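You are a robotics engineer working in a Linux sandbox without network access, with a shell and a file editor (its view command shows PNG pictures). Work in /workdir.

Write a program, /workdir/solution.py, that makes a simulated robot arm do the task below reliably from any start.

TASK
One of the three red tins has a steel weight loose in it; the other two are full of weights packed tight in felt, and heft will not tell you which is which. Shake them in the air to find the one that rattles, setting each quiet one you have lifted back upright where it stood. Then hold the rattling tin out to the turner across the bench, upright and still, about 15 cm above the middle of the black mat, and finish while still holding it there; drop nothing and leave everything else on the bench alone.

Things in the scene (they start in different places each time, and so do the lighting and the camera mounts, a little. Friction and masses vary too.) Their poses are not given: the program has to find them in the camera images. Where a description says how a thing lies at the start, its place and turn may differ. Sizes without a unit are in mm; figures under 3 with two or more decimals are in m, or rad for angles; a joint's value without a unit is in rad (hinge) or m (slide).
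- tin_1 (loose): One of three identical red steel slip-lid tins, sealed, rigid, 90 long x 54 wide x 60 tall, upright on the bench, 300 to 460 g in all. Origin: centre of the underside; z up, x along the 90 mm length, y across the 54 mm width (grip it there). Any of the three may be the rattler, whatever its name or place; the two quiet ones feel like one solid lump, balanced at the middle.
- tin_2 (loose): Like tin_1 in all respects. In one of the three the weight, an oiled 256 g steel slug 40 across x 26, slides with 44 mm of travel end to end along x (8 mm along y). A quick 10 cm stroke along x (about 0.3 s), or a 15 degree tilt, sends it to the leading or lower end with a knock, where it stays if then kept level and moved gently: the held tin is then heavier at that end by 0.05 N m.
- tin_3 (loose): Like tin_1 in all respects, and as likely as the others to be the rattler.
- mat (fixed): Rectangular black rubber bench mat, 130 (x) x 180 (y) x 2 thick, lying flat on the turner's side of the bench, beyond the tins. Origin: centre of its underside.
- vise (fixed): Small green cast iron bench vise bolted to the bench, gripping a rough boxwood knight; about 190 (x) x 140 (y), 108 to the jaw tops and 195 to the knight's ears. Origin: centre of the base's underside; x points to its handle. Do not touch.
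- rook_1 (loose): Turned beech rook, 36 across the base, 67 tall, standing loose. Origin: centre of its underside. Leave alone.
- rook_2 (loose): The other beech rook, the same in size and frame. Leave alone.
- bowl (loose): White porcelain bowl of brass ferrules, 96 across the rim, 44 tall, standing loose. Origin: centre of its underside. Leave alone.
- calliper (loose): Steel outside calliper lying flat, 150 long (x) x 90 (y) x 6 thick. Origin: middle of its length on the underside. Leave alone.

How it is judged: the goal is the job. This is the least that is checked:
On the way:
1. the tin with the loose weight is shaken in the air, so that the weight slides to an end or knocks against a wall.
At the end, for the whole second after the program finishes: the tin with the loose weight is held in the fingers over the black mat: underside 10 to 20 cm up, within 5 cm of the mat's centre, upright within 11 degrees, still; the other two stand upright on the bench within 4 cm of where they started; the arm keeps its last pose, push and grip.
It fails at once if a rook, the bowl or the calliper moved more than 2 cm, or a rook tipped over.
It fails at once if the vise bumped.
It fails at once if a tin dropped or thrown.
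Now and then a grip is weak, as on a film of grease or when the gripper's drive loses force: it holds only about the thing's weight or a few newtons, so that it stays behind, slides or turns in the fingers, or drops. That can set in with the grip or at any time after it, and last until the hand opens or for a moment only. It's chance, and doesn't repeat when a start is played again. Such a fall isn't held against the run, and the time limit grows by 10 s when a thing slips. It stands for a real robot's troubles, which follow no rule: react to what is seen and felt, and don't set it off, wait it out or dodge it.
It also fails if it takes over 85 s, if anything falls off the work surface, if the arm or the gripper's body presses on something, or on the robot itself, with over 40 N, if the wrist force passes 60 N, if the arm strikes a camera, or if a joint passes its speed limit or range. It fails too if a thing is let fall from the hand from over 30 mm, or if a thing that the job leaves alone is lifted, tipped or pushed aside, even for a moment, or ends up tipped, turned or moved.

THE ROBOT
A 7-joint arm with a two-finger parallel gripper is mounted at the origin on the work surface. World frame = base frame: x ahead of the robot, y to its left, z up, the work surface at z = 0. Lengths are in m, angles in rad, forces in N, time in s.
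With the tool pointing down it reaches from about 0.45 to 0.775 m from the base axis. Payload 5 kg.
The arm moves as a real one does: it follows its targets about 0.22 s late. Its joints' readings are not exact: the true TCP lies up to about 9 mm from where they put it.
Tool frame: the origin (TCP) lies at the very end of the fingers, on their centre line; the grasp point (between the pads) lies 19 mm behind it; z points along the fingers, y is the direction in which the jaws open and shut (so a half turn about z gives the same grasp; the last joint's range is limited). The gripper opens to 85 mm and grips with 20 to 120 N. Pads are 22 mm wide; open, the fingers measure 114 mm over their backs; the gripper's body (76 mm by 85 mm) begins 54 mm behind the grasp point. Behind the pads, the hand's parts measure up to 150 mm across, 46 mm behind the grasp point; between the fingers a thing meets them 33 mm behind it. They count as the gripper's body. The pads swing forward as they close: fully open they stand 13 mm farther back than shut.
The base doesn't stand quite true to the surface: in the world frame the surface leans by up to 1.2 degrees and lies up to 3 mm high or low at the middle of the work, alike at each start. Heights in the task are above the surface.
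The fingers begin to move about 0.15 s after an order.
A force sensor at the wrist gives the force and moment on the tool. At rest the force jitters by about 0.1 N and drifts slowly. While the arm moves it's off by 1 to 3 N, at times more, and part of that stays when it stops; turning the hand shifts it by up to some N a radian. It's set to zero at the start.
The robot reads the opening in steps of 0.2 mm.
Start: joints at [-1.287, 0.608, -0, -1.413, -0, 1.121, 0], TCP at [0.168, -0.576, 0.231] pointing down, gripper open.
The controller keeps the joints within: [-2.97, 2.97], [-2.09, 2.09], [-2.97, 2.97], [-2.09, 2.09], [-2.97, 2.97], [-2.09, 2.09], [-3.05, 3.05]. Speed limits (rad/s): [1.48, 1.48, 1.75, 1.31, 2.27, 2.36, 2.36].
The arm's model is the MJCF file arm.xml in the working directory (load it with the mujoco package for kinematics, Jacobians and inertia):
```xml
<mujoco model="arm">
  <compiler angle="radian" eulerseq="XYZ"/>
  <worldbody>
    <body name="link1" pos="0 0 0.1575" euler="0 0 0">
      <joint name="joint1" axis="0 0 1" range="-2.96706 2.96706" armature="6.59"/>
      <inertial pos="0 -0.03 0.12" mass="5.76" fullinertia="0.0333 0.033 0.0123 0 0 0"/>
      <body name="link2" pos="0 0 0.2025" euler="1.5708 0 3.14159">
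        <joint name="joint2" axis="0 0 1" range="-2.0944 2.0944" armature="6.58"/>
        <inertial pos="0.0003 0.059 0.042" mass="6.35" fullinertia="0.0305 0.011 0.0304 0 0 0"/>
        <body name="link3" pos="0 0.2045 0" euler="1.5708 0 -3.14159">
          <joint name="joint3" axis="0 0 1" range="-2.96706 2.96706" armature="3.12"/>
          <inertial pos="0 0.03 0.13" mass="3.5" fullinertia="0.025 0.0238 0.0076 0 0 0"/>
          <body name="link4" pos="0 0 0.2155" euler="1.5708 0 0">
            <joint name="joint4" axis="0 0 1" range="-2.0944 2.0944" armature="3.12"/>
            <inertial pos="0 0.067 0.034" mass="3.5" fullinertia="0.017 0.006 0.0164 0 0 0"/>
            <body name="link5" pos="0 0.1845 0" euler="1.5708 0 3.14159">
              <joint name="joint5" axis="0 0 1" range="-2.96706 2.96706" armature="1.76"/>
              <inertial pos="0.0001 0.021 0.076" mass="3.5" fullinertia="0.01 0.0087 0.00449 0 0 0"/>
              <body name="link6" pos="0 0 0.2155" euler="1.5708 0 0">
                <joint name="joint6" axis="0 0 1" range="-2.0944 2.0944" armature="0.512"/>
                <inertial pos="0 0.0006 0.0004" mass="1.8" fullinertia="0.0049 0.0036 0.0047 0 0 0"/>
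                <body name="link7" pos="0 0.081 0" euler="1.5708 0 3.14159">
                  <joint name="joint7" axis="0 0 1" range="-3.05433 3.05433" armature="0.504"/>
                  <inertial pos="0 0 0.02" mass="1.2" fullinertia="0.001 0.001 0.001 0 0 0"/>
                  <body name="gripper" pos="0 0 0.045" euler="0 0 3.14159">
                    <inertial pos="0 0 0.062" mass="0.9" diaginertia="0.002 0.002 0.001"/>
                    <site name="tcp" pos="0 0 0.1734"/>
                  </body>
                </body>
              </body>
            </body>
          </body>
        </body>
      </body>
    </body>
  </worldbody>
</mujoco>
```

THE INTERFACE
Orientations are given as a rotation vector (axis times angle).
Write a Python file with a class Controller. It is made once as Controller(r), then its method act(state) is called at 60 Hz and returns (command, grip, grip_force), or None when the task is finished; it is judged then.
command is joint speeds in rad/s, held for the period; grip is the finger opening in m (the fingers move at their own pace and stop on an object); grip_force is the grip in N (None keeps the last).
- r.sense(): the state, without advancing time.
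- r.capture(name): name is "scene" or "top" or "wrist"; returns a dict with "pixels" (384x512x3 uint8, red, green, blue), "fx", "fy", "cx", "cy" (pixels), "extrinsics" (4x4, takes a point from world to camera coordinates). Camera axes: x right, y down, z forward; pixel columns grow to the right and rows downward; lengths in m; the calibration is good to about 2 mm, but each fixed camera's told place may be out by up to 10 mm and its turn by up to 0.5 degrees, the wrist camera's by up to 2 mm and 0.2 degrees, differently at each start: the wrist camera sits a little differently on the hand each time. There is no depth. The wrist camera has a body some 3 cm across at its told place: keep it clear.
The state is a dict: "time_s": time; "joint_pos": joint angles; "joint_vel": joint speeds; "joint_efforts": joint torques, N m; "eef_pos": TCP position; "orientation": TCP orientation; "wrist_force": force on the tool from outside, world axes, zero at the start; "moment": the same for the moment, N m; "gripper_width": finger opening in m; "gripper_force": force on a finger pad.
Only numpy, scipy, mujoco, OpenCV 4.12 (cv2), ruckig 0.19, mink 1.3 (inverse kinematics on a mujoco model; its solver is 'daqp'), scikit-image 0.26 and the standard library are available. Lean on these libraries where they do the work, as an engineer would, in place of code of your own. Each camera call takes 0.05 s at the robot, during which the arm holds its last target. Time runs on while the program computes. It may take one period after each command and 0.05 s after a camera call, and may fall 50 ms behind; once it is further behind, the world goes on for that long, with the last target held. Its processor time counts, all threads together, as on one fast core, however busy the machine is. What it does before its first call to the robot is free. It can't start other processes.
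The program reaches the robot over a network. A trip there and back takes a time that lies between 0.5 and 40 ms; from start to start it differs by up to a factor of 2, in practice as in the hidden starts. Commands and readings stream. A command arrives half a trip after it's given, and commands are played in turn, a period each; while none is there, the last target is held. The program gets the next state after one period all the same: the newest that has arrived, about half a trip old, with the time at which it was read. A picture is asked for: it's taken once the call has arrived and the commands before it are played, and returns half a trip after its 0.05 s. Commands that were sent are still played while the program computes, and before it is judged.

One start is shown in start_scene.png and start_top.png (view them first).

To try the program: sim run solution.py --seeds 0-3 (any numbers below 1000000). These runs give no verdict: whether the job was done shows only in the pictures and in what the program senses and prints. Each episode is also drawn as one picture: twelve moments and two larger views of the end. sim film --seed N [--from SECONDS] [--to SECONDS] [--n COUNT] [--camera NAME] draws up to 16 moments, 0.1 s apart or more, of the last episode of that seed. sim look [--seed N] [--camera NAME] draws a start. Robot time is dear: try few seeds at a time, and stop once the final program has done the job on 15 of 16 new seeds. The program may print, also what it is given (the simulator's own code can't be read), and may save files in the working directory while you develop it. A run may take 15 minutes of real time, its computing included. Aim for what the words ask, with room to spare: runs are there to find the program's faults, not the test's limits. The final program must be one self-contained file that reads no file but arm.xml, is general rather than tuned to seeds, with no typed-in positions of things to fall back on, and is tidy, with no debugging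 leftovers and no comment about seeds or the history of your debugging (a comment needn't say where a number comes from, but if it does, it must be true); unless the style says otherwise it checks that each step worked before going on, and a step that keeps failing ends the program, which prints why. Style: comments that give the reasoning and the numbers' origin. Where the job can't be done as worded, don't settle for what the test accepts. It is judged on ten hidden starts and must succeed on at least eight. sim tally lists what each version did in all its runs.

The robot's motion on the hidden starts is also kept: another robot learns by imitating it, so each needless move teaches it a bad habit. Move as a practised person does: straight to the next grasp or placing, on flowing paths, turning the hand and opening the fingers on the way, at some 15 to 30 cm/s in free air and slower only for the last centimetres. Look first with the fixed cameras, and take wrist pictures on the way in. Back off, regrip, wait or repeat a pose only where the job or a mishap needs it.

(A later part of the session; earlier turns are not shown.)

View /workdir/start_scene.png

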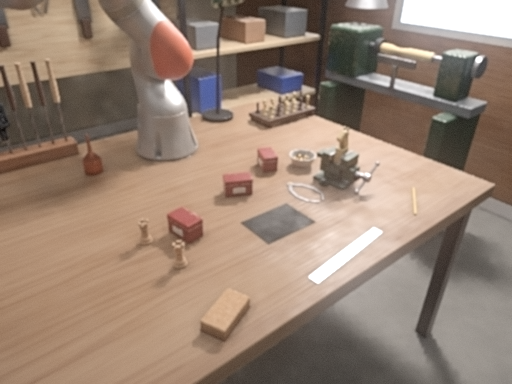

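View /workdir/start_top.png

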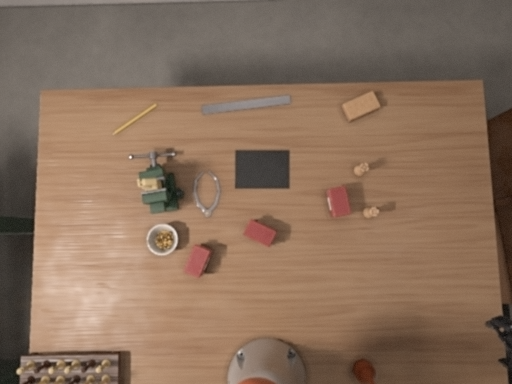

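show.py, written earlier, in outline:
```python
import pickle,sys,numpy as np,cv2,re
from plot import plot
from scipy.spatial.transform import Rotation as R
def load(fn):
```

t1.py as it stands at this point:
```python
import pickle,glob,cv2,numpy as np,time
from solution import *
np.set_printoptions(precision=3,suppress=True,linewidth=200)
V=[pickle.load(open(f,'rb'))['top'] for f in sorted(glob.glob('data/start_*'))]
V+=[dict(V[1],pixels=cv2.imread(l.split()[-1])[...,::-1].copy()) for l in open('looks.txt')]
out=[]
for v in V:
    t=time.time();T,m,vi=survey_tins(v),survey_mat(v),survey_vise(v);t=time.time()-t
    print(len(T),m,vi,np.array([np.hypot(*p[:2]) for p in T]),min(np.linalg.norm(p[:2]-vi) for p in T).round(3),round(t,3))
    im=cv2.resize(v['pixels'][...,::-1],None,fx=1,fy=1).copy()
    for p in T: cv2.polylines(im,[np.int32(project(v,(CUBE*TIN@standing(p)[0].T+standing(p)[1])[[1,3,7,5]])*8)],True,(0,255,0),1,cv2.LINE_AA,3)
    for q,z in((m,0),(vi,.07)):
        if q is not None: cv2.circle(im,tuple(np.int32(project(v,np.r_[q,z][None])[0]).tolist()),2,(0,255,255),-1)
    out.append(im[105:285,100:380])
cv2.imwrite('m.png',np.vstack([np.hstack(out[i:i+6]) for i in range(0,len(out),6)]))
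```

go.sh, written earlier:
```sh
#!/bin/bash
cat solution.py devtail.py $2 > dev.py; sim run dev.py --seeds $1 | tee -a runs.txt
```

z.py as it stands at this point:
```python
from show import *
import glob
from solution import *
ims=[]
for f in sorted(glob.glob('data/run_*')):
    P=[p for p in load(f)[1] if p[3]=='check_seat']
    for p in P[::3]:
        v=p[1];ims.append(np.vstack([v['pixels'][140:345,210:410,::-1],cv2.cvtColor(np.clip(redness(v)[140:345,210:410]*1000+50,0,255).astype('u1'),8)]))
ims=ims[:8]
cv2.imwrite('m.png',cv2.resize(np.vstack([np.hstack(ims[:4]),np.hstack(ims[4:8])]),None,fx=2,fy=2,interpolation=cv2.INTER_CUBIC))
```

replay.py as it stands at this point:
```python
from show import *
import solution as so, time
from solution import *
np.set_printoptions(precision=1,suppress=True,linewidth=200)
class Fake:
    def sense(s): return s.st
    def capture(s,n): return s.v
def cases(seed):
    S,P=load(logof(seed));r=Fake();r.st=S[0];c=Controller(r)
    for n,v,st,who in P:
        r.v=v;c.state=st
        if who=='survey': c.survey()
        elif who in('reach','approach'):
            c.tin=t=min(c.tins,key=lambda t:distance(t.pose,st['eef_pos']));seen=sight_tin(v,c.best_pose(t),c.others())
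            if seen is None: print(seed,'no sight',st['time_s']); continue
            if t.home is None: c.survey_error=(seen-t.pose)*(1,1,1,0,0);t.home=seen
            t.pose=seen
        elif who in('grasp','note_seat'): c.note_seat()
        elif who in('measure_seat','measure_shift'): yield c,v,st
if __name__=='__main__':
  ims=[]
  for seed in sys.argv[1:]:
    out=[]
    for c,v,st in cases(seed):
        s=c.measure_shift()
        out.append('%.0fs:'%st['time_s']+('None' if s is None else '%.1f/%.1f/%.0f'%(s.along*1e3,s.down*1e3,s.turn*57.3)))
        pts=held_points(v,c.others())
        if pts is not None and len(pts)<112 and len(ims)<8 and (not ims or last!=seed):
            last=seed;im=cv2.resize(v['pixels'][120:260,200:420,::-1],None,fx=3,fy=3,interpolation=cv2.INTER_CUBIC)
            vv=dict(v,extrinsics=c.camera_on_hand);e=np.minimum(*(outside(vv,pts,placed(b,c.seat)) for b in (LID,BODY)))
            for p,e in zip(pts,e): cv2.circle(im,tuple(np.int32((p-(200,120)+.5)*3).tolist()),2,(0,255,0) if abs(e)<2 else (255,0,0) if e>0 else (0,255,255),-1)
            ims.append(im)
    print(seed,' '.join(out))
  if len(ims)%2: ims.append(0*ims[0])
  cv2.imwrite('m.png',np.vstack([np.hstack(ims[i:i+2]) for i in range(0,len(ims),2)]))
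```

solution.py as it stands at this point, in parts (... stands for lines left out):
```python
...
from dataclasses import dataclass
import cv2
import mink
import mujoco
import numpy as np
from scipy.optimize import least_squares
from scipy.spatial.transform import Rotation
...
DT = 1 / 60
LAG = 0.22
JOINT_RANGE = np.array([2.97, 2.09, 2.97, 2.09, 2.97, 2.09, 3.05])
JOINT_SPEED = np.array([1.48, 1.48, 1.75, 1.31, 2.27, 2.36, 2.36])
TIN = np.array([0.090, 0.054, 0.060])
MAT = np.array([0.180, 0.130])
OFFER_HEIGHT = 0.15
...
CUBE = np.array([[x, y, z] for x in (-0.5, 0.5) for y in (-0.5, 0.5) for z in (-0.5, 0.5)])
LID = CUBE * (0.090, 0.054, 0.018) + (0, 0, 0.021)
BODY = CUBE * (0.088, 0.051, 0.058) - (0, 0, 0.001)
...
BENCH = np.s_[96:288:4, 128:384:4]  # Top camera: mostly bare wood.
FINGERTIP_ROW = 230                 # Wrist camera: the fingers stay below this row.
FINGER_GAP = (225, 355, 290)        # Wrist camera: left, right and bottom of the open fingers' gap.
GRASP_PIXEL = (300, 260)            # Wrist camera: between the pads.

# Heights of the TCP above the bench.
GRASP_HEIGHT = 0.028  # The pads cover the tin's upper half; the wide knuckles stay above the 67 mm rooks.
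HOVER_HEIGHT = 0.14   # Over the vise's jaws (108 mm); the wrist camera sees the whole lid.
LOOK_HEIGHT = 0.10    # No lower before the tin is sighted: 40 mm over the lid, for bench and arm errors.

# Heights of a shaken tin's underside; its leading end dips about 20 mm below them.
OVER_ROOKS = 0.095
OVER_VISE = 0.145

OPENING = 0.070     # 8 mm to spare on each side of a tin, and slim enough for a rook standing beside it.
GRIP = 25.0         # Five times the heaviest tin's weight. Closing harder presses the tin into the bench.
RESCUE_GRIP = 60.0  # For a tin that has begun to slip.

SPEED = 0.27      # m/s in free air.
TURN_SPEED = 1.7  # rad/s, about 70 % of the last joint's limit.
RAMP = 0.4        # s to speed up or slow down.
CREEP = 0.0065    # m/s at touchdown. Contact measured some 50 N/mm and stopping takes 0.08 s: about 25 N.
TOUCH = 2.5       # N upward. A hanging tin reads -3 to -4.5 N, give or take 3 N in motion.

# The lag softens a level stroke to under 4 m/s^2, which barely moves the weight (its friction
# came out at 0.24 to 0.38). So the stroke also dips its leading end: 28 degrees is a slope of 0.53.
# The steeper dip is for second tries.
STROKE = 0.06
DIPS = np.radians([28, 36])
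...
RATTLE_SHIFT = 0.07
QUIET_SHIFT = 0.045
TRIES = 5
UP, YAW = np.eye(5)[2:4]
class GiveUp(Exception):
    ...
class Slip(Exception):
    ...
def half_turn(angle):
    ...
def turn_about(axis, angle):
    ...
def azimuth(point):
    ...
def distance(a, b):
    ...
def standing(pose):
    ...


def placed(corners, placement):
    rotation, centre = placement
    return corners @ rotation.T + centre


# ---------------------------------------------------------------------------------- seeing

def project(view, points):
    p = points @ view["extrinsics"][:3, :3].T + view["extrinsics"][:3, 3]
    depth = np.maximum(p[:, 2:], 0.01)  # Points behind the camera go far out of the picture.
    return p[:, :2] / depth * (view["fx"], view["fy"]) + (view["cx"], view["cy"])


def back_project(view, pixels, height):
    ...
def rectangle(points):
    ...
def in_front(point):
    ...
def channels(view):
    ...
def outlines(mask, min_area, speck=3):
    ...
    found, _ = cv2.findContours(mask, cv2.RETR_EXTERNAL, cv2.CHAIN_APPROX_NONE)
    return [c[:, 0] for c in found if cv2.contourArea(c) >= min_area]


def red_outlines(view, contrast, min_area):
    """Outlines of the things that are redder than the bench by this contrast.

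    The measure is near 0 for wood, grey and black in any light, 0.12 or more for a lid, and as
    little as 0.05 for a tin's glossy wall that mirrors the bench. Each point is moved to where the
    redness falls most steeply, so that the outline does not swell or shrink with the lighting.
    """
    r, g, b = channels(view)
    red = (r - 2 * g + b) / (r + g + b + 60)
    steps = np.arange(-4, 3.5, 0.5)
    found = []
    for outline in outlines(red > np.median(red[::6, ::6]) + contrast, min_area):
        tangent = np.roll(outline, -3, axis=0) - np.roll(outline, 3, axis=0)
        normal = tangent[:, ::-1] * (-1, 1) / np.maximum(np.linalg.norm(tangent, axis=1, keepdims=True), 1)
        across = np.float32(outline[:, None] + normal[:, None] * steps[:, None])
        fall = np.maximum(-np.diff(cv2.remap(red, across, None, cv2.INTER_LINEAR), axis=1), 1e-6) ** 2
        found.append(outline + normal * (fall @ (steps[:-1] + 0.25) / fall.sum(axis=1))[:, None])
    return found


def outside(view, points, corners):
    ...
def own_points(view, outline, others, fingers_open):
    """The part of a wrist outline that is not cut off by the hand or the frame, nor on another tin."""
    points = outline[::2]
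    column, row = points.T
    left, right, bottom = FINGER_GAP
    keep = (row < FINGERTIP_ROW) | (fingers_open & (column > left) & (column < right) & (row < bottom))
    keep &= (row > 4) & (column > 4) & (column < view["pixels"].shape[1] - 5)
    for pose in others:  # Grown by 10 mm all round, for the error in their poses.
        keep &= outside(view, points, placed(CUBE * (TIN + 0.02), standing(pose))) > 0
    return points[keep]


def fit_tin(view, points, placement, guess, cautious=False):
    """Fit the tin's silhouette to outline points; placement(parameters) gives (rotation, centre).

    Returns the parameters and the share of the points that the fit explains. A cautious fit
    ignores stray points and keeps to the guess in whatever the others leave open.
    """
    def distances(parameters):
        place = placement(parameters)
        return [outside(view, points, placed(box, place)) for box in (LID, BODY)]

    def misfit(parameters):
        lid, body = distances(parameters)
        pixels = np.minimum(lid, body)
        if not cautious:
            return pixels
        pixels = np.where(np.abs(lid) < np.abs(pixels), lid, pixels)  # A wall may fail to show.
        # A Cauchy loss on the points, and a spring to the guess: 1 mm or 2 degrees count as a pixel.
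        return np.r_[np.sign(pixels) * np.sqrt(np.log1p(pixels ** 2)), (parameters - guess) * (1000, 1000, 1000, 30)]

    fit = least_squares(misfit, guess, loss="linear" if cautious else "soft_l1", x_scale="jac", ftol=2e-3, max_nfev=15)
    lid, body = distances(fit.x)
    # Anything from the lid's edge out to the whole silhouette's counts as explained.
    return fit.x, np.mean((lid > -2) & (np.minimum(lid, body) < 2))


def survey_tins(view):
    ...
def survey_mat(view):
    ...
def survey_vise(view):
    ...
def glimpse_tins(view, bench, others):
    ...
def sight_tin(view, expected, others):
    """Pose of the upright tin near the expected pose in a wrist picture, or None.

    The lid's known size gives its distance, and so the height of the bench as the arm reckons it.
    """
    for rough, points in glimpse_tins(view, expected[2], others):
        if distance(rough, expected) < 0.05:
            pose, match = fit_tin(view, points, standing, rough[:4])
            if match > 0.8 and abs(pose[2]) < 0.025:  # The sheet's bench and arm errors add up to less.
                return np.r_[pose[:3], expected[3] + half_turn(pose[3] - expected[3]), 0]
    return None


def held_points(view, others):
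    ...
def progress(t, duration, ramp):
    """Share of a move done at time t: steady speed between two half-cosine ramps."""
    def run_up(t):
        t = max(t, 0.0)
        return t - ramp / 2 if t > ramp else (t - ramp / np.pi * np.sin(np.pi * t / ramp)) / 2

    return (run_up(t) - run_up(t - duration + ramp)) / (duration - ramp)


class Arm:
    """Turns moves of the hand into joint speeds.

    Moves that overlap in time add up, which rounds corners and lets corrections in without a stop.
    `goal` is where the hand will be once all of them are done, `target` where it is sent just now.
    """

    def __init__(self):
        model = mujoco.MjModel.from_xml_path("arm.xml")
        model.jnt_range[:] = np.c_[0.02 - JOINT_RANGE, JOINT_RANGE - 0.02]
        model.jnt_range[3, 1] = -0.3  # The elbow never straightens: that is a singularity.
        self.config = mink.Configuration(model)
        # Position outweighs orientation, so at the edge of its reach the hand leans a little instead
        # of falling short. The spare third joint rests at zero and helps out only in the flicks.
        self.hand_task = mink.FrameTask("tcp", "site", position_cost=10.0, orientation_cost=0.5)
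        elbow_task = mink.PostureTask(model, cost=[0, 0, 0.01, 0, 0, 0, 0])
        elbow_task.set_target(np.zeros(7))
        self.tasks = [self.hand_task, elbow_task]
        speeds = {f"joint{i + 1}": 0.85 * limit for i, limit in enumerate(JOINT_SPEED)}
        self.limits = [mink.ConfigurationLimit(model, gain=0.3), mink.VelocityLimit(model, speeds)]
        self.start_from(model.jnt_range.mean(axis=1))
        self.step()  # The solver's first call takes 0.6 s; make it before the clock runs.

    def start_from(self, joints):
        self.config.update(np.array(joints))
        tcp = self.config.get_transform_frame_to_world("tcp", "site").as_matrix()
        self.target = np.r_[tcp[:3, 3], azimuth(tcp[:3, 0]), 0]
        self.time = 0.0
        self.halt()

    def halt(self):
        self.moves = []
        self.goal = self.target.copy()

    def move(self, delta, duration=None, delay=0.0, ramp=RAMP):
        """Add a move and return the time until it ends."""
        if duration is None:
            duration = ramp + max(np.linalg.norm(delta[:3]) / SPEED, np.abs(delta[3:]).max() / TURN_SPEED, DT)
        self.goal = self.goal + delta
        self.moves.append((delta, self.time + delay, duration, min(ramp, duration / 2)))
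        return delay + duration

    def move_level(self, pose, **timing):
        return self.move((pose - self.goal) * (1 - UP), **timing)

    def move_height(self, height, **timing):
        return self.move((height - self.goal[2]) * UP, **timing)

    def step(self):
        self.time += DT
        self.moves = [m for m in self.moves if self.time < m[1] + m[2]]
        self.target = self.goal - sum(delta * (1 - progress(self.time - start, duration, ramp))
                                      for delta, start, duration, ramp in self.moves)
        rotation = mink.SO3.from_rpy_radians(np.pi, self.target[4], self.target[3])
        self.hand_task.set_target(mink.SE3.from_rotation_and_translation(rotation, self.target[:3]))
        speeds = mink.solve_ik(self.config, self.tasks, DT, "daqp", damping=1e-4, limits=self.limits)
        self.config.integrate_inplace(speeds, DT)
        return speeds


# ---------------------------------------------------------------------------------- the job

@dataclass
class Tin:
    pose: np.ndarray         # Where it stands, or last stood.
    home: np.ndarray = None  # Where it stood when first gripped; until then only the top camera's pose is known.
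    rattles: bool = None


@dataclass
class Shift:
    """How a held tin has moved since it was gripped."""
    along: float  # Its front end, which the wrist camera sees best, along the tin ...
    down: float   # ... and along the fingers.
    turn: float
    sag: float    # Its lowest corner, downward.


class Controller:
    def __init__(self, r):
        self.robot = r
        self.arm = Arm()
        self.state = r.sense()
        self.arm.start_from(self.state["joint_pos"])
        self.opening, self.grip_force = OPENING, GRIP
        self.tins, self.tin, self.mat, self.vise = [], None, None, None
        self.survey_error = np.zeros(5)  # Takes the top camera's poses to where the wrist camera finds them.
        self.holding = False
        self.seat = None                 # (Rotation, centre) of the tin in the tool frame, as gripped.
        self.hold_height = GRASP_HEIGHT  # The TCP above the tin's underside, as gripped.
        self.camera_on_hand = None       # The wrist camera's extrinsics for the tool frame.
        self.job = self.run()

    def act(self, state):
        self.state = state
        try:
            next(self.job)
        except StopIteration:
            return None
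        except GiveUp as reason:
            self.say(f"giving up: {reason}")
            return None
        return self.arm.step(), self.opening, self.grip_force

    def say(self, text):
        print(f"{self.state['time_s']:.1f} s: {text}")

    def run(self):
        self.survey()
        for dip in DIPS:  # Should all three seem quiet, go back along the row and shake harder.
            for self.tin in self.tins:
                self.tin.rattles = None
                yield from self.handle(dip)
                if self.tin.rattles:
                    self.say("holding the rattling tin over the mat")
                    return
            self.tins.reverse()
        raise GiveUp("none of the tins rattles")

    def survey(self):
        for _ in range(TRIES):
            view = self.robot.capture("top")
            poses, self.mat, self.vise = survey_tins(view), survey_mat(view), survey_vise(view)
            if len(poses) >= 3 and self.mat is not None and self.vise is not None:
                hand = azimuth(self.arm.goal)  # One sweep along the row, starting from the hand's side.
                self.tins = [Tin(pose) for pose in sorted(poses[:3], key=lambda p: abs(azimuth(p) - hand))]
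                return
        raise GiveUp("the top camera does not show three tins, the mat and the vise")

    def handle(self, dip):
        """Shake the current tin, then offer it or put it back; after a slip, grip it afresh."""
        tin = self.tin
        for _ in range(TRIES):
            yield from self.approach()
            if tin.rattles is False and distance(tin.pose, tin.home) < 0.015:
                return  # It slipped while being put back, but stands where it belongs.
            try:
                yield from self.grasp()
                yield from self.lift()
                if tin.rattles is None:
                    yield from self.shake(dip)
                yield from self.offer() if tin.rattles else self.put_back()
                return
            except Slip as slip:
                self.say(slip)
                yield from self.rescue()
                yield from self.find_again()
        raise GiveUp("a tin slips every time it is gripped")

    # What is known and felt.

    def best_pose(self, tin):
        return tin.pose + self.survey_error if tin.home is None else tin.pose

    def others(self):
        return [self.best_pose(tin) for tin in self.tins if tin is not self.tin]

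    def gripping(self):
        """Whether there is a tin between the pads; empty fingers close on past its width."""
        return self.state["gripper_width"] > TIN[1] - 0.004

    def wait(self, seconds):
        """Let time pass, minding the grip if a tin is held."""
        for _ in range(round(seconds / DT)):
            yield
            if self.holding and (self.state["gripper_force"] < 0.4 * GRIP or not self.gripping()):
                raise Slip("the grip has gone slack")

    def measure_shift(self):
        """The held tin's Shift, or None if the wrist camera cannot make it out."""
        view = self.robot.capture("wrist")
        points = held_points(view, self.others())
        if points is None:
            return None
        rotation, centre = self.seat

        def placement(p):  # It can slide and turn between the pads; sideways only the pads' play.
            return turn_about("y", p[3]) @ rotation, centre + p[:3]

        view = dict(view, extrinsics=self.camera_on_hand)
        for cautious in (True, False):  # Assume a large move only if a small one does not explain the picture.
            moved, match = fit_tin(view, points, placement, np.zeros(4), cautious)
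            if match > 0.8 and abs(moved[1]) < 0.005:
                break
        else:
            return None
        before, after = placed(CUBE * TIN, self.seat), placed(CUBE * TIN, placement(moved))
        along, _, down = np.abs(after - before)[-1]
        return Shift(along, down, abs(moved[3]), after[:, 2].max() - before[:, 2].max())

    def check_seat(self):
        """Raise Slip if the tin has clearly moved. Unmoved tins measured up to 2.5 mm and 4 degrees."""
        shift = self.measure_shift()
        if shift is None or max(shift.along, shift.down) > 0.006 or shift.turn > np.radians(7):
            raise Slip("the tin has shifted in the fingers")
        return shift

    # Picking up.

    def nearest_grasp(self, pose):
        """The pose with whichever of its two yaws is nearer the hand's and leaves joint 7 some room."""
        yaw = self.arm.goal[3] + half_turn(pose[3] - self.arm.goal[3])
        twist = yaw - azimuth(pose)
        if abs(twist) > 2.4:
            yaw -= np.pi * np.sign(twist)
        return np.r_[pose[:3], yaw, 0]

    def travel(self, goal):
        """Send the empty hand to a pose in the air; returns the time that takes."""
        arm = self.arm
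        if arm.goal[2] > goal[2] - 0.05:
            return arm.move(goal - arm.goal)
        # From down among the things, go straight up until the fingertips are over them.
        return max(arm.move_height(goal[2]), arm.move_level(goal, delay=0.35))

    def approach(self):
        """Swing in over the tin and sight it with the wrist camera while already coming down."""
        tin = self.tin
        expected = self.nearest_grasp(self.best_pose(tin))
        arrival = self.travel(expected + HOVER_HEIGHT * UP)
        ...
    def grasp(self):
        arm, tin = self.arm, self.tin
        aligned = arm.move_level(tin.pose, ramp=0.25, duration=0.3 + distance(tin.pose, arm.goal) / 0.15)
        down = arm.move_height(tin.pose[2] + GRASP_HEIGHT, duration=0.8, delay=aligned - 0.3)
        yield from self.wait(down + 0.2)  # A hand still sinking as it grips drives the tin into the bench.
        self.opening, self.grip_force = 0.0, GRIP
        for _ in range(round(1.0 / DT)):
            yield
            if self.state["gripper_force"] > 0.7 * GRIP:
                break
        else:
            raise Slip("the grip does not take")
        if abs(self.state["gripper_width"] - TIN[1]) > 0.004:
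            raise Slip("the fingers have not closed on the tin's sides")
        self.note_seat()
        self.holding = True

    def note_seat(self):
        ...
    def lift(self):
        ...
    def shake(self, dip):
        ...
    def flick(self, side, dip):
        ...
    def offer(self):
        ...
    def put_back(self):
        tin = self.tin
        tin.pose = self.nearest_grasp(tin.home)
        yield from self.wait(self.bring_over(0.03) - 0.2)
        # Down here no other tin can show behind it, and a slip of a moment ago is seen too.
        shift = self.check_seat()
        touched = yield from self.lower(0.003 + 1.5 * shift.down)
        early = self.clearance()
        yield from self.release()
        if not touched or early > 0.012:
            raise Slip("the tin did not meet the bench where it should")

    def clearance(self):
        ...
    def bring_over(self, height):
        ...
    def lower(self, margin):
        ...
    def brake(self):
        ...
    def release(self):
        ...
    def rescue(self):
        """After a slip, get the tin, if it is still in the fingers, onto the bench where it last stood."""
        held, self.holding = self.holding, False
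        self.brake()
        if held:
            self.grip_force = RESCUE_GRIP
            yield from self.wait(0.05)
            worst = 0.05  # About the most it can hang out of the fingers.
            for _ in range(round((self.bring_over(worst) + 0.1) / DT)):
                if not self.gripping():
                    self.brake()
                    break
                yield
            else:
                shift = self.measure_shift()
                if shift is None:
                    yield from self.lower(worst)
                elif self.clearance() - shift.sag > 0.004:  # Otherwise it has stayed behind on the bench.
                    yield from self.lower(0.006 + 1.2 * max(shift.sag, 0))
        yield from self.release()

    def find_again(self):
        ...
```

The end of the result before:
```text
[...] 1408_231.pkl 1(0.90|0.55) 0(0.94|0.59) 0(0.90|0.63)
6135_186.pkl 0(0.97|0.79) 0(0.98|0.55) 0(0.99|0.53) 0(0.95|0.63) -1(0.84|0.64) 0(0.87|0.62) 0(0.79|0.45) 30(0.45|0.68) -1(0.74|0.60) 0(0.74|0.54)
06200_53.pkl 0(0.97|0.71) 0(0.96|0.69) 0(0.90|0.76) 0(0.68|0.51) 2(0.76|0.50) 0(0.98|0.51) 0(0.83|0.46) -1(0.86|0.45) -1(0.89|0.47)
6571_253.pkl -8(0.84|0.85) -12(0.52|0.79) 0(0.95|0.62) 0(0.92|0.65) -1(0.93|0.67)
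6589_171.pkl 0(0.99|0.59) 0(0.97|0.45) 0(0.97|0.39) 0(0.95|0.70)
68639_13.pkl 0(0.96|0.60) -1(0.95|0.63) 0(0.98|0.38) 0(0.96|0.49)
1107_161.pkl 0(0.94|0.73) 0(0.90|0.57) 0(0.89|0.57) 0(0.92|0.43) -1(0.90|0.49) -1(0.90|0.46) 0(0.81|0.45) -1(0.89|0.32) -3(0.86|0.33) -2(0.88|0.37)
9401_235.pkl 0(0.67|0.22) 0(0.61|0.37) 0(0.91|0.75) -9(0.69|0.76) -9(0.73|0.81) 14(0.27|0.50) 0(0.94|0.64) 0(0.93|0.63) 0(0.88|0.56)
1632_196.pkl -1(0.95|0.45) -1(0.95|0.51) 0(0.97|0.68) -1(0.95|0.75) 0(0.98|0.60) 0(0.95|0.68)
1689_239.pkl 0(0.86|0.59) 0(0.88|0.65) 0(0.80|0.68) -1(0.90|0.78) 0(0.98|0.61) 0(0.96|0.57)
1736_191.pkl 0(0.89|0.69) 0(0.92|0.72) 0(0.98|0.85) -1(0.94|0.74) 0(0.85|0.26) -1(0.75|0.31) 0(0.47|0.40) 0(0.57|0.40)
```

```bash
cd /workdir; python - <<'E'
from show import *
import glob
mx=[];al=[]
for f in sorted(glob.glob('data/run_*'))[6:]:
    S,P=load(f)
    for i in range(1,len(S)):
        if 'release' in S[i]['phase'] and S[i-1]['phase'].startswith('put_back') and 'release' not in S[i-1]['phase']:
            mx.append(max(s['wrist_force'][2] for s in S[i-80:i-5]))
        if S[i]['phase']=='lift' and S[i-1]['phase']=='grasp':
            e=S[i]['eef_pos'];j=i
            while S[j]['eef_pos'][2]<e[2]+0.036: j-=1
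            y=R.from_rotvec(S[i]['orientation']);d=y.inv().apply(S[j]['eef_pos']-e)
            al.append((abs(d[1])*1e3,np.degrees((y.inv()*R.from_rotvec(S[j]['orientation'])).magnitude())))
print(np.sort(mx)[-8:].round(1)); print(np.percentile(al,[50,90,100],axis=0))
E
sed -i 's/^TOUCH = 2.5 .*/TOUCH = 6.0       # N upward. A hanging tin reads -3 to -4.5 N, and motion adds 3 N or more of error./' solution.py; ./go.sh 133,106,125,101 | grep -v "fit "; python show.py 133
```

View /workdir/m.png

```text
[-1.2 -1.1 -0.9 -0.4 -0.4 -0.3  0.2  0.4]
[[0.16413066 0.02920343]
 [0.42500643 0.11985798]
 [0.63141959 0.23467833]]
seed 133: ran (29.37 s)
  peaks (forces smoothed over 0.04 s; joint_speed as a share of its limit): {'wrist_N': 30.83, 'joint_speed': 0.82}
  printed:
    LOG data/run_228413936_136.pkl
    7.9 s: shaking shifts the moment by 0.008 N m
    17.3 s: shaking shifts the moment by 0.009 N m
    26.5 s: shaking shifts the moment by 0.119 N m
    28.1 s: holding the rattling tin over the mat
seed 106: ran (40.07 s)
  peaks (forces smoothed over 0.04 s; joint_speed as a share of its limit): {'wrist_N': 17.76, 'joint_speed': 0.82}
  printed:
    LOG data/run_228414308_127.pkl
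    8.4 s: shaking shifts the moment by 0.004 N m
    18.0 s: shaking shifts the moment by 0.004 N m
    27.3 s: shaking shifts the moment by 0.119 N m
    29.0 s: the tin has shifted in the fingers
    38.8 s: holding the rattling tin over the mat
seed 125: ran (26.46 s)
  peaks (forces smoothed over 0.04 s; joint_speed as a share of its limit): {'wrist_N': 13.04, 'joint_speed': 0.76}
  printed:
    LOG data/run_228414353_47.pkl
    4.5 s: the grip has gone slack
    14.8 s: shaking shifts the moment by 0.004 N m
    23.7 s: shaking shifts the moment by 0.126 N m
    25.2 s: holding the rattling tin over the mat
seed 101: ran (20.64 s)
  peaks (forces smoothed over 0.04 s; joint_speed as a share of its limit): {'wrist_N': 14.63, 'joint_speed': 0.8}
  printed:
    LOG data/run_228414310_150.pkl
    8.1 s: shaking shifts the moment by 0.015 N m
    17.6 s: shaking shifts the moment by 0.124 N m
    19.3 s: holding the rattling tin over the mat
seed 101 drawn, picture: /workdir/pics/film_54_101.png
seed 106 drawn, picture: /workdir/pics/film_54_106.png
seed 125 drawn, picture: /workdir/pics/film_54_125.png
seed 133 drawn, picture: /workdir/pics/film_54_133.png
4 run
```

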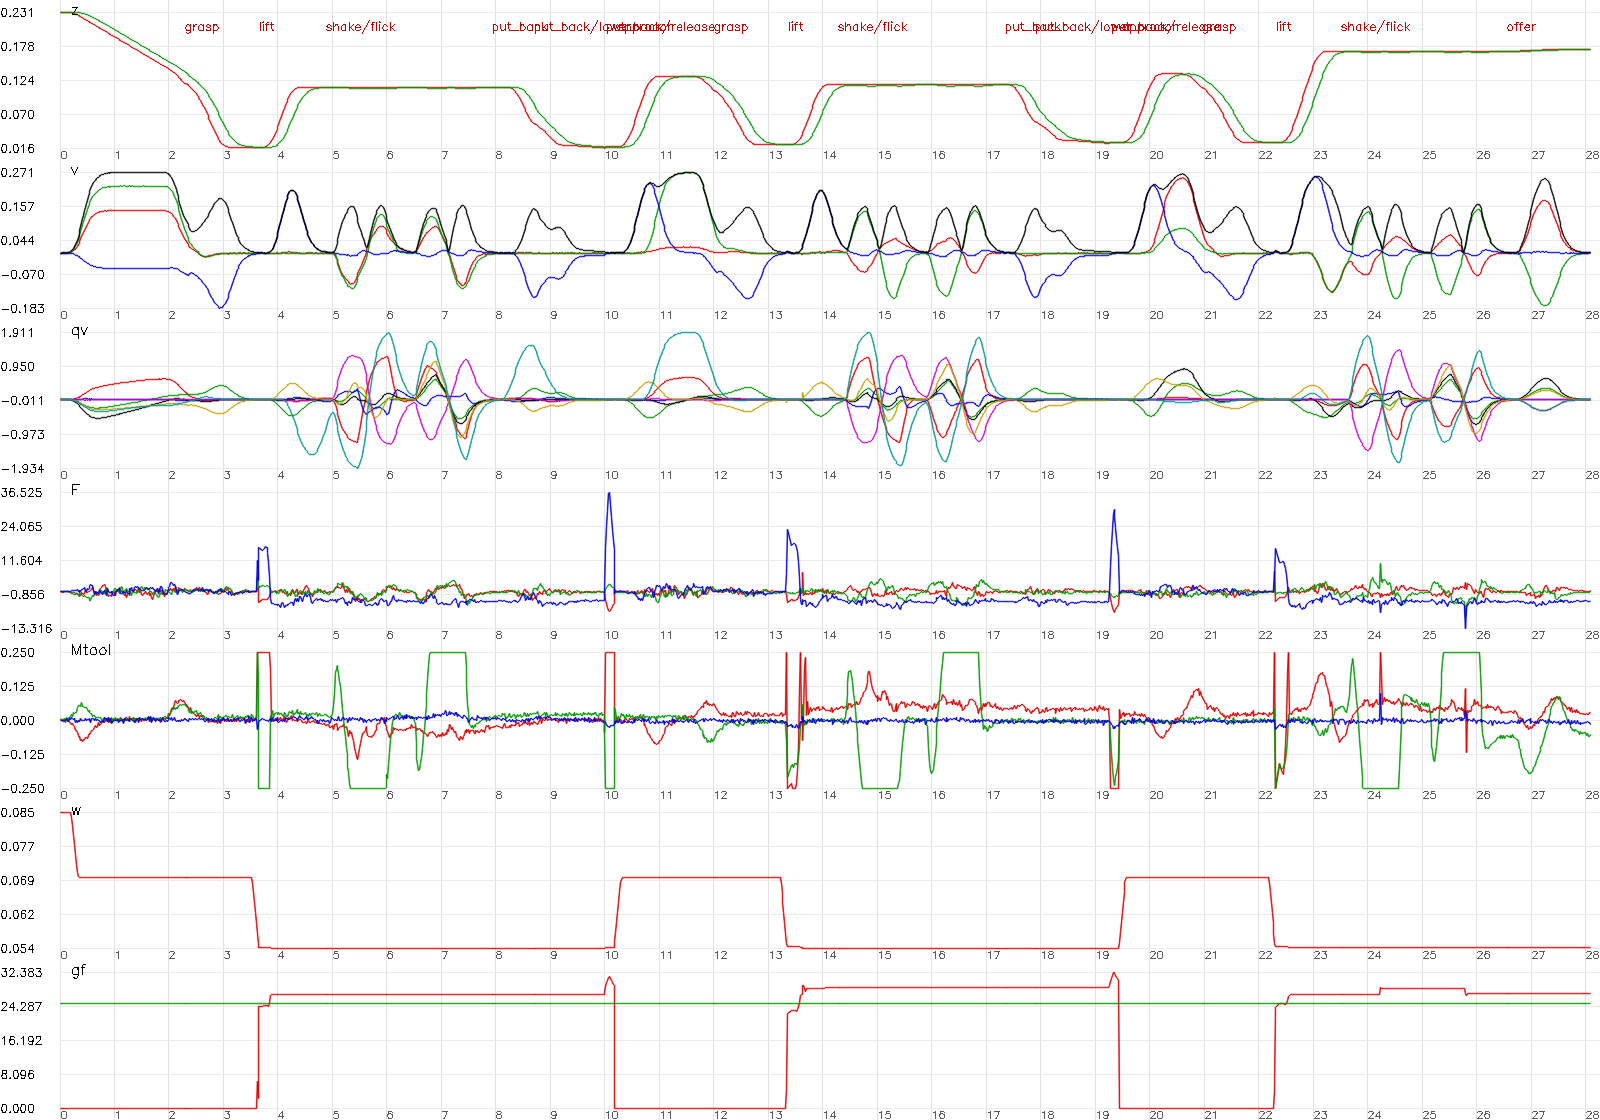

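```bash
cd /workdir; awk '/^seed 106: ran/,/^seed 125/' runs.txt | tail -19; python show.py 106 22 40
```

View /workdir/m2.png

```text
    fit measure_shift [-0.3  0.3  1.8 38.5] 0.98 123
    fit measure_shift [-0.3  0.3  1.9 40.2] 0.98 123
    18.0 s: shaking shifts the moment by 0.004 N m
    fit measure_shift [-0.4  0.2  2.  38.4] 0.98 123
    fit sight_tin [-3.2 -1.1 -6.8  0. ] 1.0 171
    fit note_seat [2.6 0.2 2.6] 0.93 133
    fit measure_shift [-0.1 -0.   2.9 23.4] 0.97 133
    fit measure_shift [ 0.1 -0.   3.  22.6] 0.98 133
    27.3 s: shaking shifts the moment by 0.119 N m
    fit measure_shift [ 1.3 -3.  -1.9 65.5] 0.7 74
    fit measure_shift [ 2.3 -5.2 -8.  52.9] 0.8 74
    29.0 s: the tin has shifted in the fingers
    fit measure_shift [ 0.  -0.   3.  21.2] 0.97 132
    fit sight_tin [-2.8 -0.9 -2.  -0.3] 1.0 169
    fit note_seat [2.5 0.3 2.1] 0.93 131
    fit measure_shift [-0.5  0.1  0.9 23.1] 0.98 131
    fit measure_shift [ 1.1  0.   0.7 21.8] 1.0 45
    38.8 s: holding the rattling tin over the mat
seed 125: ran (26.46 s)
```

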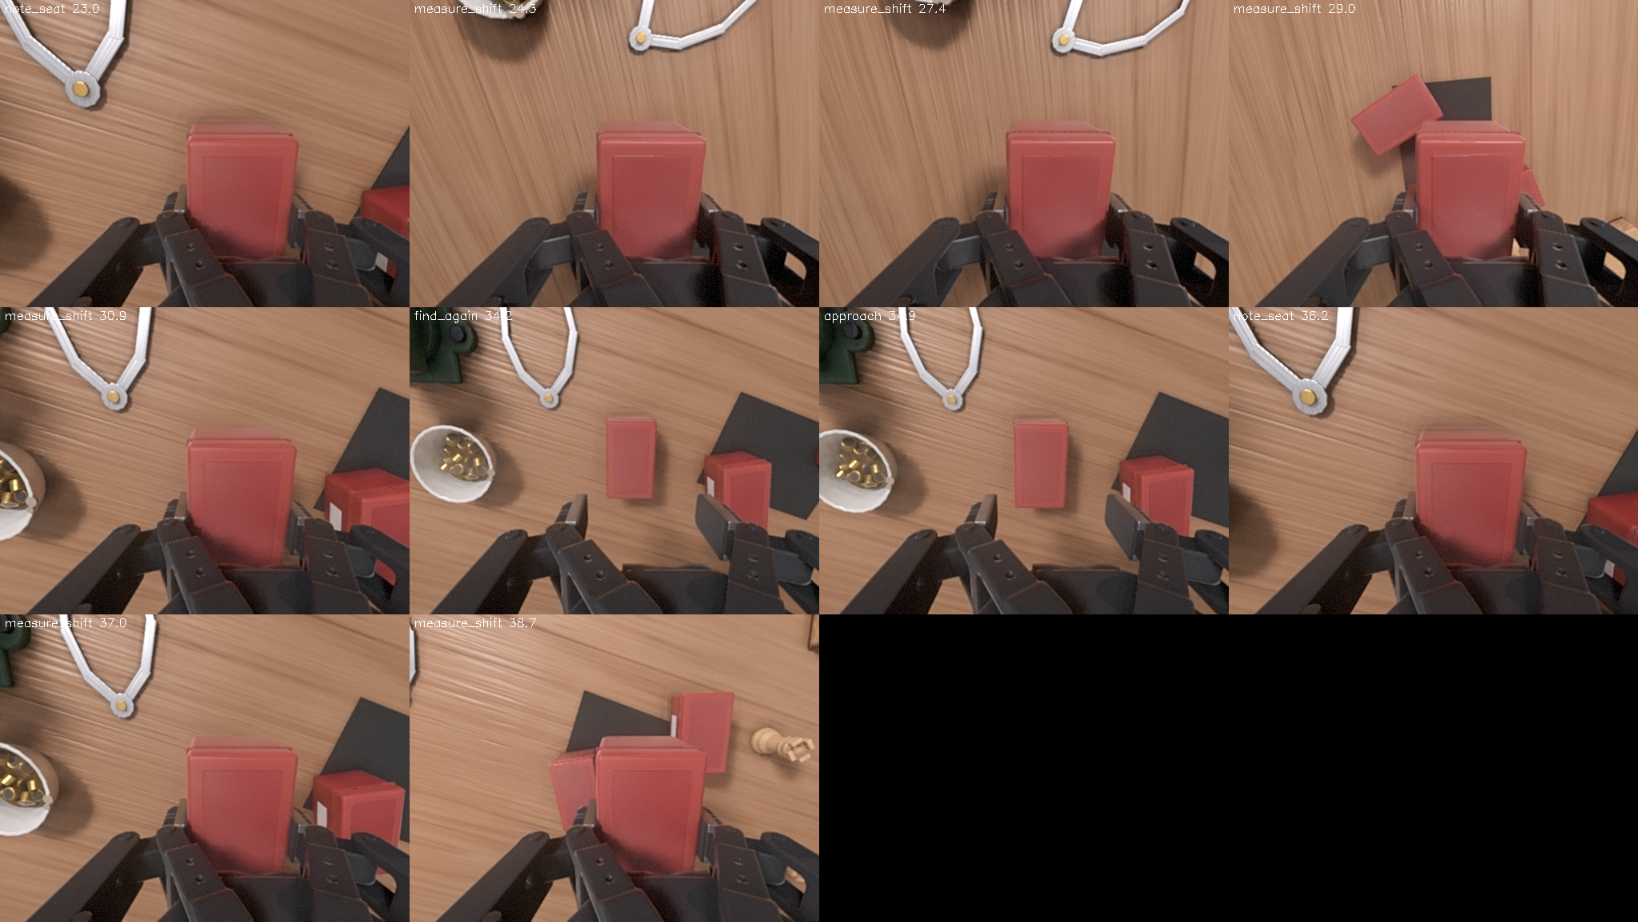

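```bash
cd /workdir; python - <<'E'
s=open('solution.py').read()
def rep(a,b):
    global s
    assert a in s,a
    s=s.replace(a,b)
rep("""    for outline in outlines(red > np.median(red[::6, ::6]) + contrast, min_area):
""","""    mask = (red > np.median(red[::6, ::6]) + contrast) & (r > g + 20)  # Not a tin's faint glow on the mat.
    for outline in outlines(mask, min_area):
""")
rep("""        # A Cauchy loss on the points, and a spring to the guess: 1 mm or 2 degrees count as a pixel.
        return np.r_[np.sign(pixels) * np.sqrt(np.log1p(pixels ** 2)), (parameters - guess) * (1000, 1000, 1000, 30)]
""","""        return np.r_[np.sign(pixels) * np.sqrt(np.log1p(pixels ** 2)), spring * (parameters - guess)]  # Cauchy loss.
""")
rep("guess, cautious=False):","guess, spring=None):")
rep("""    Returns the parameters and the share of the points that the fit explains. A cautious fit
    ignores stray points and keeps to the guess in whatever the others leave open.
""","""    Returns the parameters and the share of the points that the fit explains. With a spring (pixels
    per unit of each parameter) the fit is cautious: it ignores stray points and keeps to the guess
    in whatever the others leave open.
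""")
rep("        if not cautious:\n","        if spring is None:\n")
rep("""    fit = least_squares(misfit, guess, loss="linear" if cautious else "soft_l1", x_scale="jac", ftol=2e-3, max_nfev=15)""",
"""    loss = "soft_l1" if spring is None else "linear"
    fit = least_squares(misfit, guess, loss=loss, x_scale="jac", ftol=2e-3, max_nfev=15)""")
a=s.index("    def wait("); b=s.index("    # Picking up.")
s=s[:a]+'''    def wait(self, seconds):
        """Let time pass, minding the grip if a tin is held."""
        for _ in range(round(seconds / DT)):
            yield
            if self.holding:
                force = self.state["gripper_force"]
                if force < 0.4 * GRIP or not self.gripping():
                    raise Slip("the grip has gone slack")
                # The pad force of a sound grip hardly ever falls; brief slips showed as dips of 7 % or more.
                self.peak_force = max(self.peak_force, force)
                self.faltered |= force < 0.95 * self.peak_force

    def measure_shift(self, view):
        """The held tin's Shift in a wrist picture, or None if it cannot be made out."""
        points = held_points(view, self.others())
        if points is None:
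            return None
        rotation, centre = self.seat

        def placement(p):
            return turn_about("y", p[3]) @ rotation, centre + p[:3]

        # Assume a large move only if a small one does not explain the picture. For the small one a
        # slide of 1 mm or a turn of 2 degrees costs a pixel; sideways the pads leave hardly any play.
        view = dict(view, extrinsics=self.camera_on_hand)
        for spring in (np.array([1000, 4000, 1000, 30]), None):
            moved, match = fit_tin(view, points, placement, np.zeros(4), spring)
            if match > 0.8 and abs(moved[1]) < 0.002:
                before, after = placed(CUBE * TIN, self.seat), placed(CUBE * TIN, placement(moved))
                along, _, down = np.abs(after - before)[-1]
                return Shift(along, down, abs(moved[3]), after[:, 2].max() - before[:, 2].max())
        return None

    def backed_by_tin(self, view):
        """Whether another tin shows behind the held one in a wrist picture, red on red."""
        held = cv2.convexHull(np.float32(project(dict(view, extrinsics=self.camera_on_hand), placed(LID, self.seat))))
        behind = [cv2.convexHull(np.float32(project(view, room_of(pose)))) for pose in self.others()]
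        return any(cv2.intersectConvexConvex(held, other)[0] > 0 for other in behind)

    def check_seat(self):
        """Raise Slip if the tin has clearly moved; otherwise return how far it may have sunk.

        Unmoved tins measured up to 2.5 mm and 4 degrees. A turn of 11 degrees, the most that counts
        as upright, moves the front end by 8 mm.
        """
        view = self.robot.capture("wrist")
        shift = self.measure_shift(view)
        if shift is None and self.backed_by_tin(view) and not self.faltered:
            return 0.003  # The picture can't tell, and nothing was felt.
        if shift is None or max(shift.along, shift.down) > 0.006 or shift.turn > np.radians(7):
            raise Slip("the tin has shifted in the fingers")
        return shift.down

'''+s[b:]
rep("""    for pose in others:  # Grown by 10 mm all round, for the error in their poses.
        keep &= outside(view, points, placed(CUBE * (TIN + 0.02), standing(pose))) > 0
""","""    for pose in others:
        keep &= outside(view, points, room_of(pose)) > 0
""")
rep("""# ---------------------------------------------------------------------------------- seeing
""",'''def room_of(pose):
    """Corners of a box that holds a standing tin, with 10 mm all round for the error in its pose."""
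    return placed(CUBE * (TIN + 0.02), standing(pose))


# ---------------------------------------------------------------------------------- seeing
''')
rep("""        shift = self.check_seat()
        touched = yield from self.lower(0.003 + 1.5 * shift.down)""","""        sunk = self.check_seat()
        touched = yield from self.lower(0.003 + 1.5 * sunk)""")
rep("shift = self.measure_shift()\n",'shift = self.measure_shift(self.robot.capture("wrist"))\n')
rep("        self.holding = True\n","        self.holding, self.peak_force, self.faltered = True, 0.0, False\n")
rep("        self.holding = False\n","        self.holding, self.peak_force, self.faltered = False, 0.0, False\n")
rep("stopping takes 0.08 s: about 25 N.","stopping takes 0.08 s: about 30 N.")
open('solution.py','w').write(s)
s=open('devtail.py').read()
s=s.replace("cautious=False","cautious=None");open('devtail.py','w').write(s)
s=open('replay.py').read()
s=s.replace("c.measure_shift()","c.measure_shift(v)").replace("'measure_shift'):","'measure_shift','check_seat','rescue'):").replace("'%.0fs:'%st['time_s']+","'%.0fs:'%st['time_s']+'B'*c.backed_by_tin(v)+")
open('replay.py','w').write(s)
E
python replay.py 106 133 125 101 13 4 6 7 8 9 10 11 12 20 21 22 23 24 25 15; python t1.py | cut -c1-1 | sort | uniq -c; python - <<'E'
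from show import *
import glob
o=[]
for f in sorted(glob.glob('data/run_*'))[10:]:
    S,P=load(f);pk=0;m=1
    for s in S:
        if s['phase'] in('lift','shake/flick','offer'): pk=max(pk,s['gripper_force']);m=min(m,s['gripper_force']/max(pk,1))
        elif pk: o.append(m);pk=0;m=1
    if pk:o.append(m)
print(np.sort(o).round(2))
E
```

```text
106 5s:0.9/0.3/1 8s:0.9/0.4/1 10s:1.1/0.3/1 15s:B1.6/0.1/2 18s:B1.7/0.1/2 19s:1.6/0.2/2 24s:B0.9/1.9/1 27s:B0.6/2.0/1 29s:BNone 31s:0.6/2.1/1 37s:1.2/0.1/1 39s:B0.4/0.3/1
133 5s:1.5/0.1/2 8s:1.5/0.2/2 9s:1.6/0.1/1 14s:0.4/2.6/1 17s:0.4/2.7/1 18s:0.1/2.5/0 24s:B0.2/0.5/1 27s:B0.9/0.3/0 28s:B0.5/1.0/2
125 5s:0.1/23.6/0 12s:B0.0/0.0/0 15s:B0.6/0.2/1 16s:B0.4/0.1/0 21s:1.1/1.3/2 24s:1.8/1.3/2 25s:1.2/0.5/0
101 5s:B0.3/0.6/1 8s:B0.4/0.6/1 9s:B1.2/0.0/1 15s:B1.7/0.4/2 18s:B1.4/0.3/2 19s:B1.3/1.0/3
13 5s:B0.4/0.4/1 8s:B0.3/0.3/1 15s:B0.7/1.1/1 18s:B0.8/1.1/1 24s:0.1/1.5/1 27s:0.1/1.3/0 28s:0.5/0.9/1
4 5s:B0.9/1.9/3 8s:B0.4/1.7/2 10s:B1.0/0.6/1
6 5s:B1.3/1.1/3 8s:B1.6/1.6/4 15s:B1.3/1.1/1 18s:B1.3/1.1/1 24s:0.6/0.1/0 27s:0.5/0.4/1 29s:B0.8/1.3/2
7 5s:B0.7/1.4/1 8s:B0.6/1.4/2 14s:B1.7/1.4/3 17s:B1.4/1.2/3 24s:0.4/0.5/1 27s:0.1/0.4/1 28s:B0.1/1.0/1
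8 5s:1.3/0.3/1 8s:0.9/0.4/1 10s:0.9/1.4/2
9 5s:0.8/0.5/1 8s:0.7/0.4/1 13s:1.0/0.0/1 16s:1.0/0.0/1 23s:1.4/0.1/1 26s:1.1/0.5/2 27s:1.3/1.2/3
10 4s:1.1/57.9/1 8s:0.4/5.0/1 16s:0.6/0.4/0 19s:0.8/0.4/0 26s:1.1/0.4/1 29s:1.3/0.7/2 35s:B2.3/0.0/2 38s:B2.2/0.2/2 40s:1.6/0.8/2
11 4s:1.1/1.0/2 7s:1.4/0.9/2 9s:0.9/0.3/1
12 6s:1.1/0.6/1 9s:2.5/1.5/4 10s:1.3/2.4/4
20 9s:1.0/0.2/1 12s:1.0/0.3/1 13s:1.1/0.4/0 19s:B1.1/0.4/1 22s:B1.0/0.4/1 23s:B1.2/0.0/1 28s:0.6/1.6/0 31s:1.0/1.0/2 32s:1.2/1.0/2
21 5s:0.6/12.6/1 9s:0.4/25.2/4 16s:0.6/0.0/1 19s:0.8/0.1/1 20s:0.4/0.5/3
22 5s:B0.3/0.8/2 10s:B1.1/1.2/3 13s:B1.0/1.1/3 15s:0.1/0.1/0 21s:B0.3/0.8/0 24s:B0.3/0.9/0 25s:B1.0/0.9/1 31s:0.3/1.4/2 34s:0.6/1.5/2 35s:B0.7/0.6/1
23 5s:0.3/0.6/1 11s:0.3/0.8/1 14s:0.8/1.0/1 16s:B0.8/0.8/0
24 5s:B0.2/0.6/0 8s:B0.0/0.6/0 12s:B0.5/0.5/0 14s:B0.6/0.4/0
25 5s:B0.9/1.1/0 11s:B0.9/0.9/3 14s:B0.6/0.7/2 15s:0.8/0.4/2 21s:0.3/0.4/0 24s:0.2/0.5/1 25s:0.2/0.6/1 30s:0.6/1.0/0 33s:0.1/0.5/1 34s:0.3/0.4/1
15 5s:0.1/0.7/0 6s:0.0/0.5/0 11s:0.4/2.6/1 17s:1.1/0.5/1 18s:0.8/0.2/1 28s:2.0/11.6/10 33s:0.6/0.6/1 36s:0.4/0.3/1 38s:B0.6/1.0/3
     48 3
[0.37 0.38 0.38 0.43 0.45 0.48 0.53 0.72 0.87 0.9  0.92 0.93 0.94 0.95
 0.95 0.96 0.96 0.96 0.96 0.97 0.98 0.98 0.98 0.98 0.98 0.98 0.98 0.98
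 0.99 0.99 0.99 0.99 0.99 0.99 0.99 0.99 0.99 0.99 0.99 0.99 0.99 0.99
 0.99 0.99 0.99 0.99 0.99 0.99 0.99 0.99 0.99 0.99 0.99 0.99 0.99 0.99
 0.99 0.99 0.99 0.99 0.99 0.99 0.99 0.99 0.99 0.99 0.99 0.99 0.99 0.99
 0.99 0.99 0.99 0.99 0.99 0.99 0.99 0.99 0.99 0.99 0.99 0.99 0.99 0.99
 0.99 0.99 0.99 0.99 0.99]
```

```bash
cd /workdir; python - <<'E'
s=open('solution.py').read()
def rep(a,b):
    global s
    assert a in s,a
    s=s.replace(a,b)
rep("""        held = cv2.convexHull(np.float32(project(dict(view, extrinsics=self.camera_on_hand), placed(LID, self.seat))))
""","""        lid = project(dict(view, extrinsics=self.camera_on_hand), placed(LID, self.seat))
        held = cv2.convexHull(np.float32(np.minimum(lid, (np.inf, FINGERTIP_ROW))))
""")
rep("OVER_ROOKS = 0.095","OVER_ROOKS = 0.105")
rep("if match > 0.8 and abs(pose[2])","if match > 0.7 and abs(pose[2])")
rep("# Five times the heaviest","# Over five times the heaviest")
rep("0.12 or more for a lid, and as\n    little as 0.05","0.1 to 0.3 for a lid, and as\n    little as 0.05")
rep("# The pad force of a sound grip hardly ever falls; brief slips showed as dips of 7 % or more.","# The pad force of a sound grip seldom dips by more than 4 %; a slip shows as a deeper dip.")
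open('solution.py','w').write(s)
E
python replay.py 106 101 7; awk 'length>120' solution.py; sim run solution.py --seeds 200-207 | tee final.txt
```

```text
106 5s:0.9/0.3/1 8s:0.9/0.4/1 10s:1.1/0.3/1 15s:1.6/0.1/2 18s:1.7/0.1/2 19s:1.6/0.2/2 24s:0.9/1.9/1 27s:0.6/2.0/1 29s:BNone 31s:0.6/2.1/1 37s:1.2/0.1/1 39s:B0.4/0.3/1
101 5s:0.3/0.6/1 8s:0.4/0.6/1 9s:1.2/0.0/1 15s:1.7/0.4/2 18s:1.4/0.3/2 19s:B1.3/1.0/3
7 5s:0.7/1.4/1 8s:0.6/1.4/2 14s:1.7/1.4/3 17s:1.4/1.2/3 24s:0.4/0.5/1 27s:0.1/0.4/1 28s:B0.1/1.0/1
seed 200: ran (10.95 s)
  peaks (forces smoothed over 0.04 s; joint_speed as a share of its limit): {'wrist_N': 16.63, 'joint_speed': 0.79}
  printed:
    7.9 s: shaking shifts the moment by 0.124 N m
    9.7 s: holding the rattling tin over the mat
seed 201: ran (20.46 s)
  peaks (forces smoothed over 0.04 s; joint_speed as a share of its limit): {'wrist_N': 24.52, 'joint_speed': 0.81}
  printed:
    7.8 s: shaking shifts the moment by 0.016 N m
    17.2 s: shaking shifts the moment by 0.125 N m
    19.2 s: holding the rattling tin over the mat
seed 202: ran (20.54 s)
  peaks (forces smoothed over 0.04 s; joint_speed as a share of its limit): {'wrist_N': 28.23, 'joint_speed': 0.82}
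  printed:
    8.1 s: shaking shifts the moment by 0.008 N m
    17.7 s: shaking shifts the moment by 0.124 N m
    19.2 s: holding the rattling tin over the mat
seed 203: ran (10.85 s)
  peaks (forces smoothed over 0.04 s; joint_speed as a share of its limit): {'wrist_N': 16.88, 'joint_speed': 0.77}
  printed:
    7.7 s: shaking shifts the moment by 0.117 N m
    9.6 s: holding the rattling tin over the mat
seed 204: ran (19.82 s)
  peaks (forces smoothed over 0.04 s; joint_speed as a share of its limit): {'wrist_N': 22.6, 'joint_speed': 0.81}
  printed:
    7.6 s: shaking shifts the moment by 0.004 N m
    16.8 s: shaking shifts the moment by 0.118 N m
    18.5 s: holding the rattling tin over the mat
seed 205: ran (20.12 s)
  peaks (forces smoothed over 0.04 s; joint_speed as a share of its limit): {'wrist_N': 14.95, 'joint_speed': 0.8}
  printed:
    7.6 s: shaking shifts the moment by 0.003 N m
    17.2 s: shaking shifts the moment by 0.120 N m
    18.8 s: holding the rattling tin over the mat
seed 206: ran (21.11 s)
  peaks (forces smoothed over 0.04 s; joint_speed as a share of its limit): {'wrist_N': 22.53, 'joint_speed': 0.8}
  printed:
    8.3 s: shaking shifts the moment by 0.006 N m
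    18.2 s: shaking shifts the moment by 0.117 N m
    19.8 s: holding the rattling tin over the mat
seed 207: ran (21.14 s)
  peaks (forces smoothed over 0.04 s; joint_speed as a share of its limit): {'wrist_N': 22.97, 'joint_speed': 0.8}
  printed:
    7.7 s: shaking shifts the moment by 0.005 N m
    18.0 s: shaking shifts the moment by 0.123 N m
    19.8 s: holding the rattling tin over the mat
seed 200 drawn, picture: /workdir/pics/film_62_200.png
seed 201 drawn, picture: /workdir/pics/film_62_201.png
seed 202 drawn, picture: /workdir/pics/film_62_202.png
seed 203 drawn, picture: /workdir/pics/film_62_203.png
seed 204 drawn, picture: /workdir/pics/film_62_204.png
seed 205 drawn, picture: /workdir/pics/film_62_205.png
seed 206 drawn, picture: /workdir/pics/film_62_206.png
seed 207 drawn, picture: /workdir/pics/film_62_207.png
8 run
```

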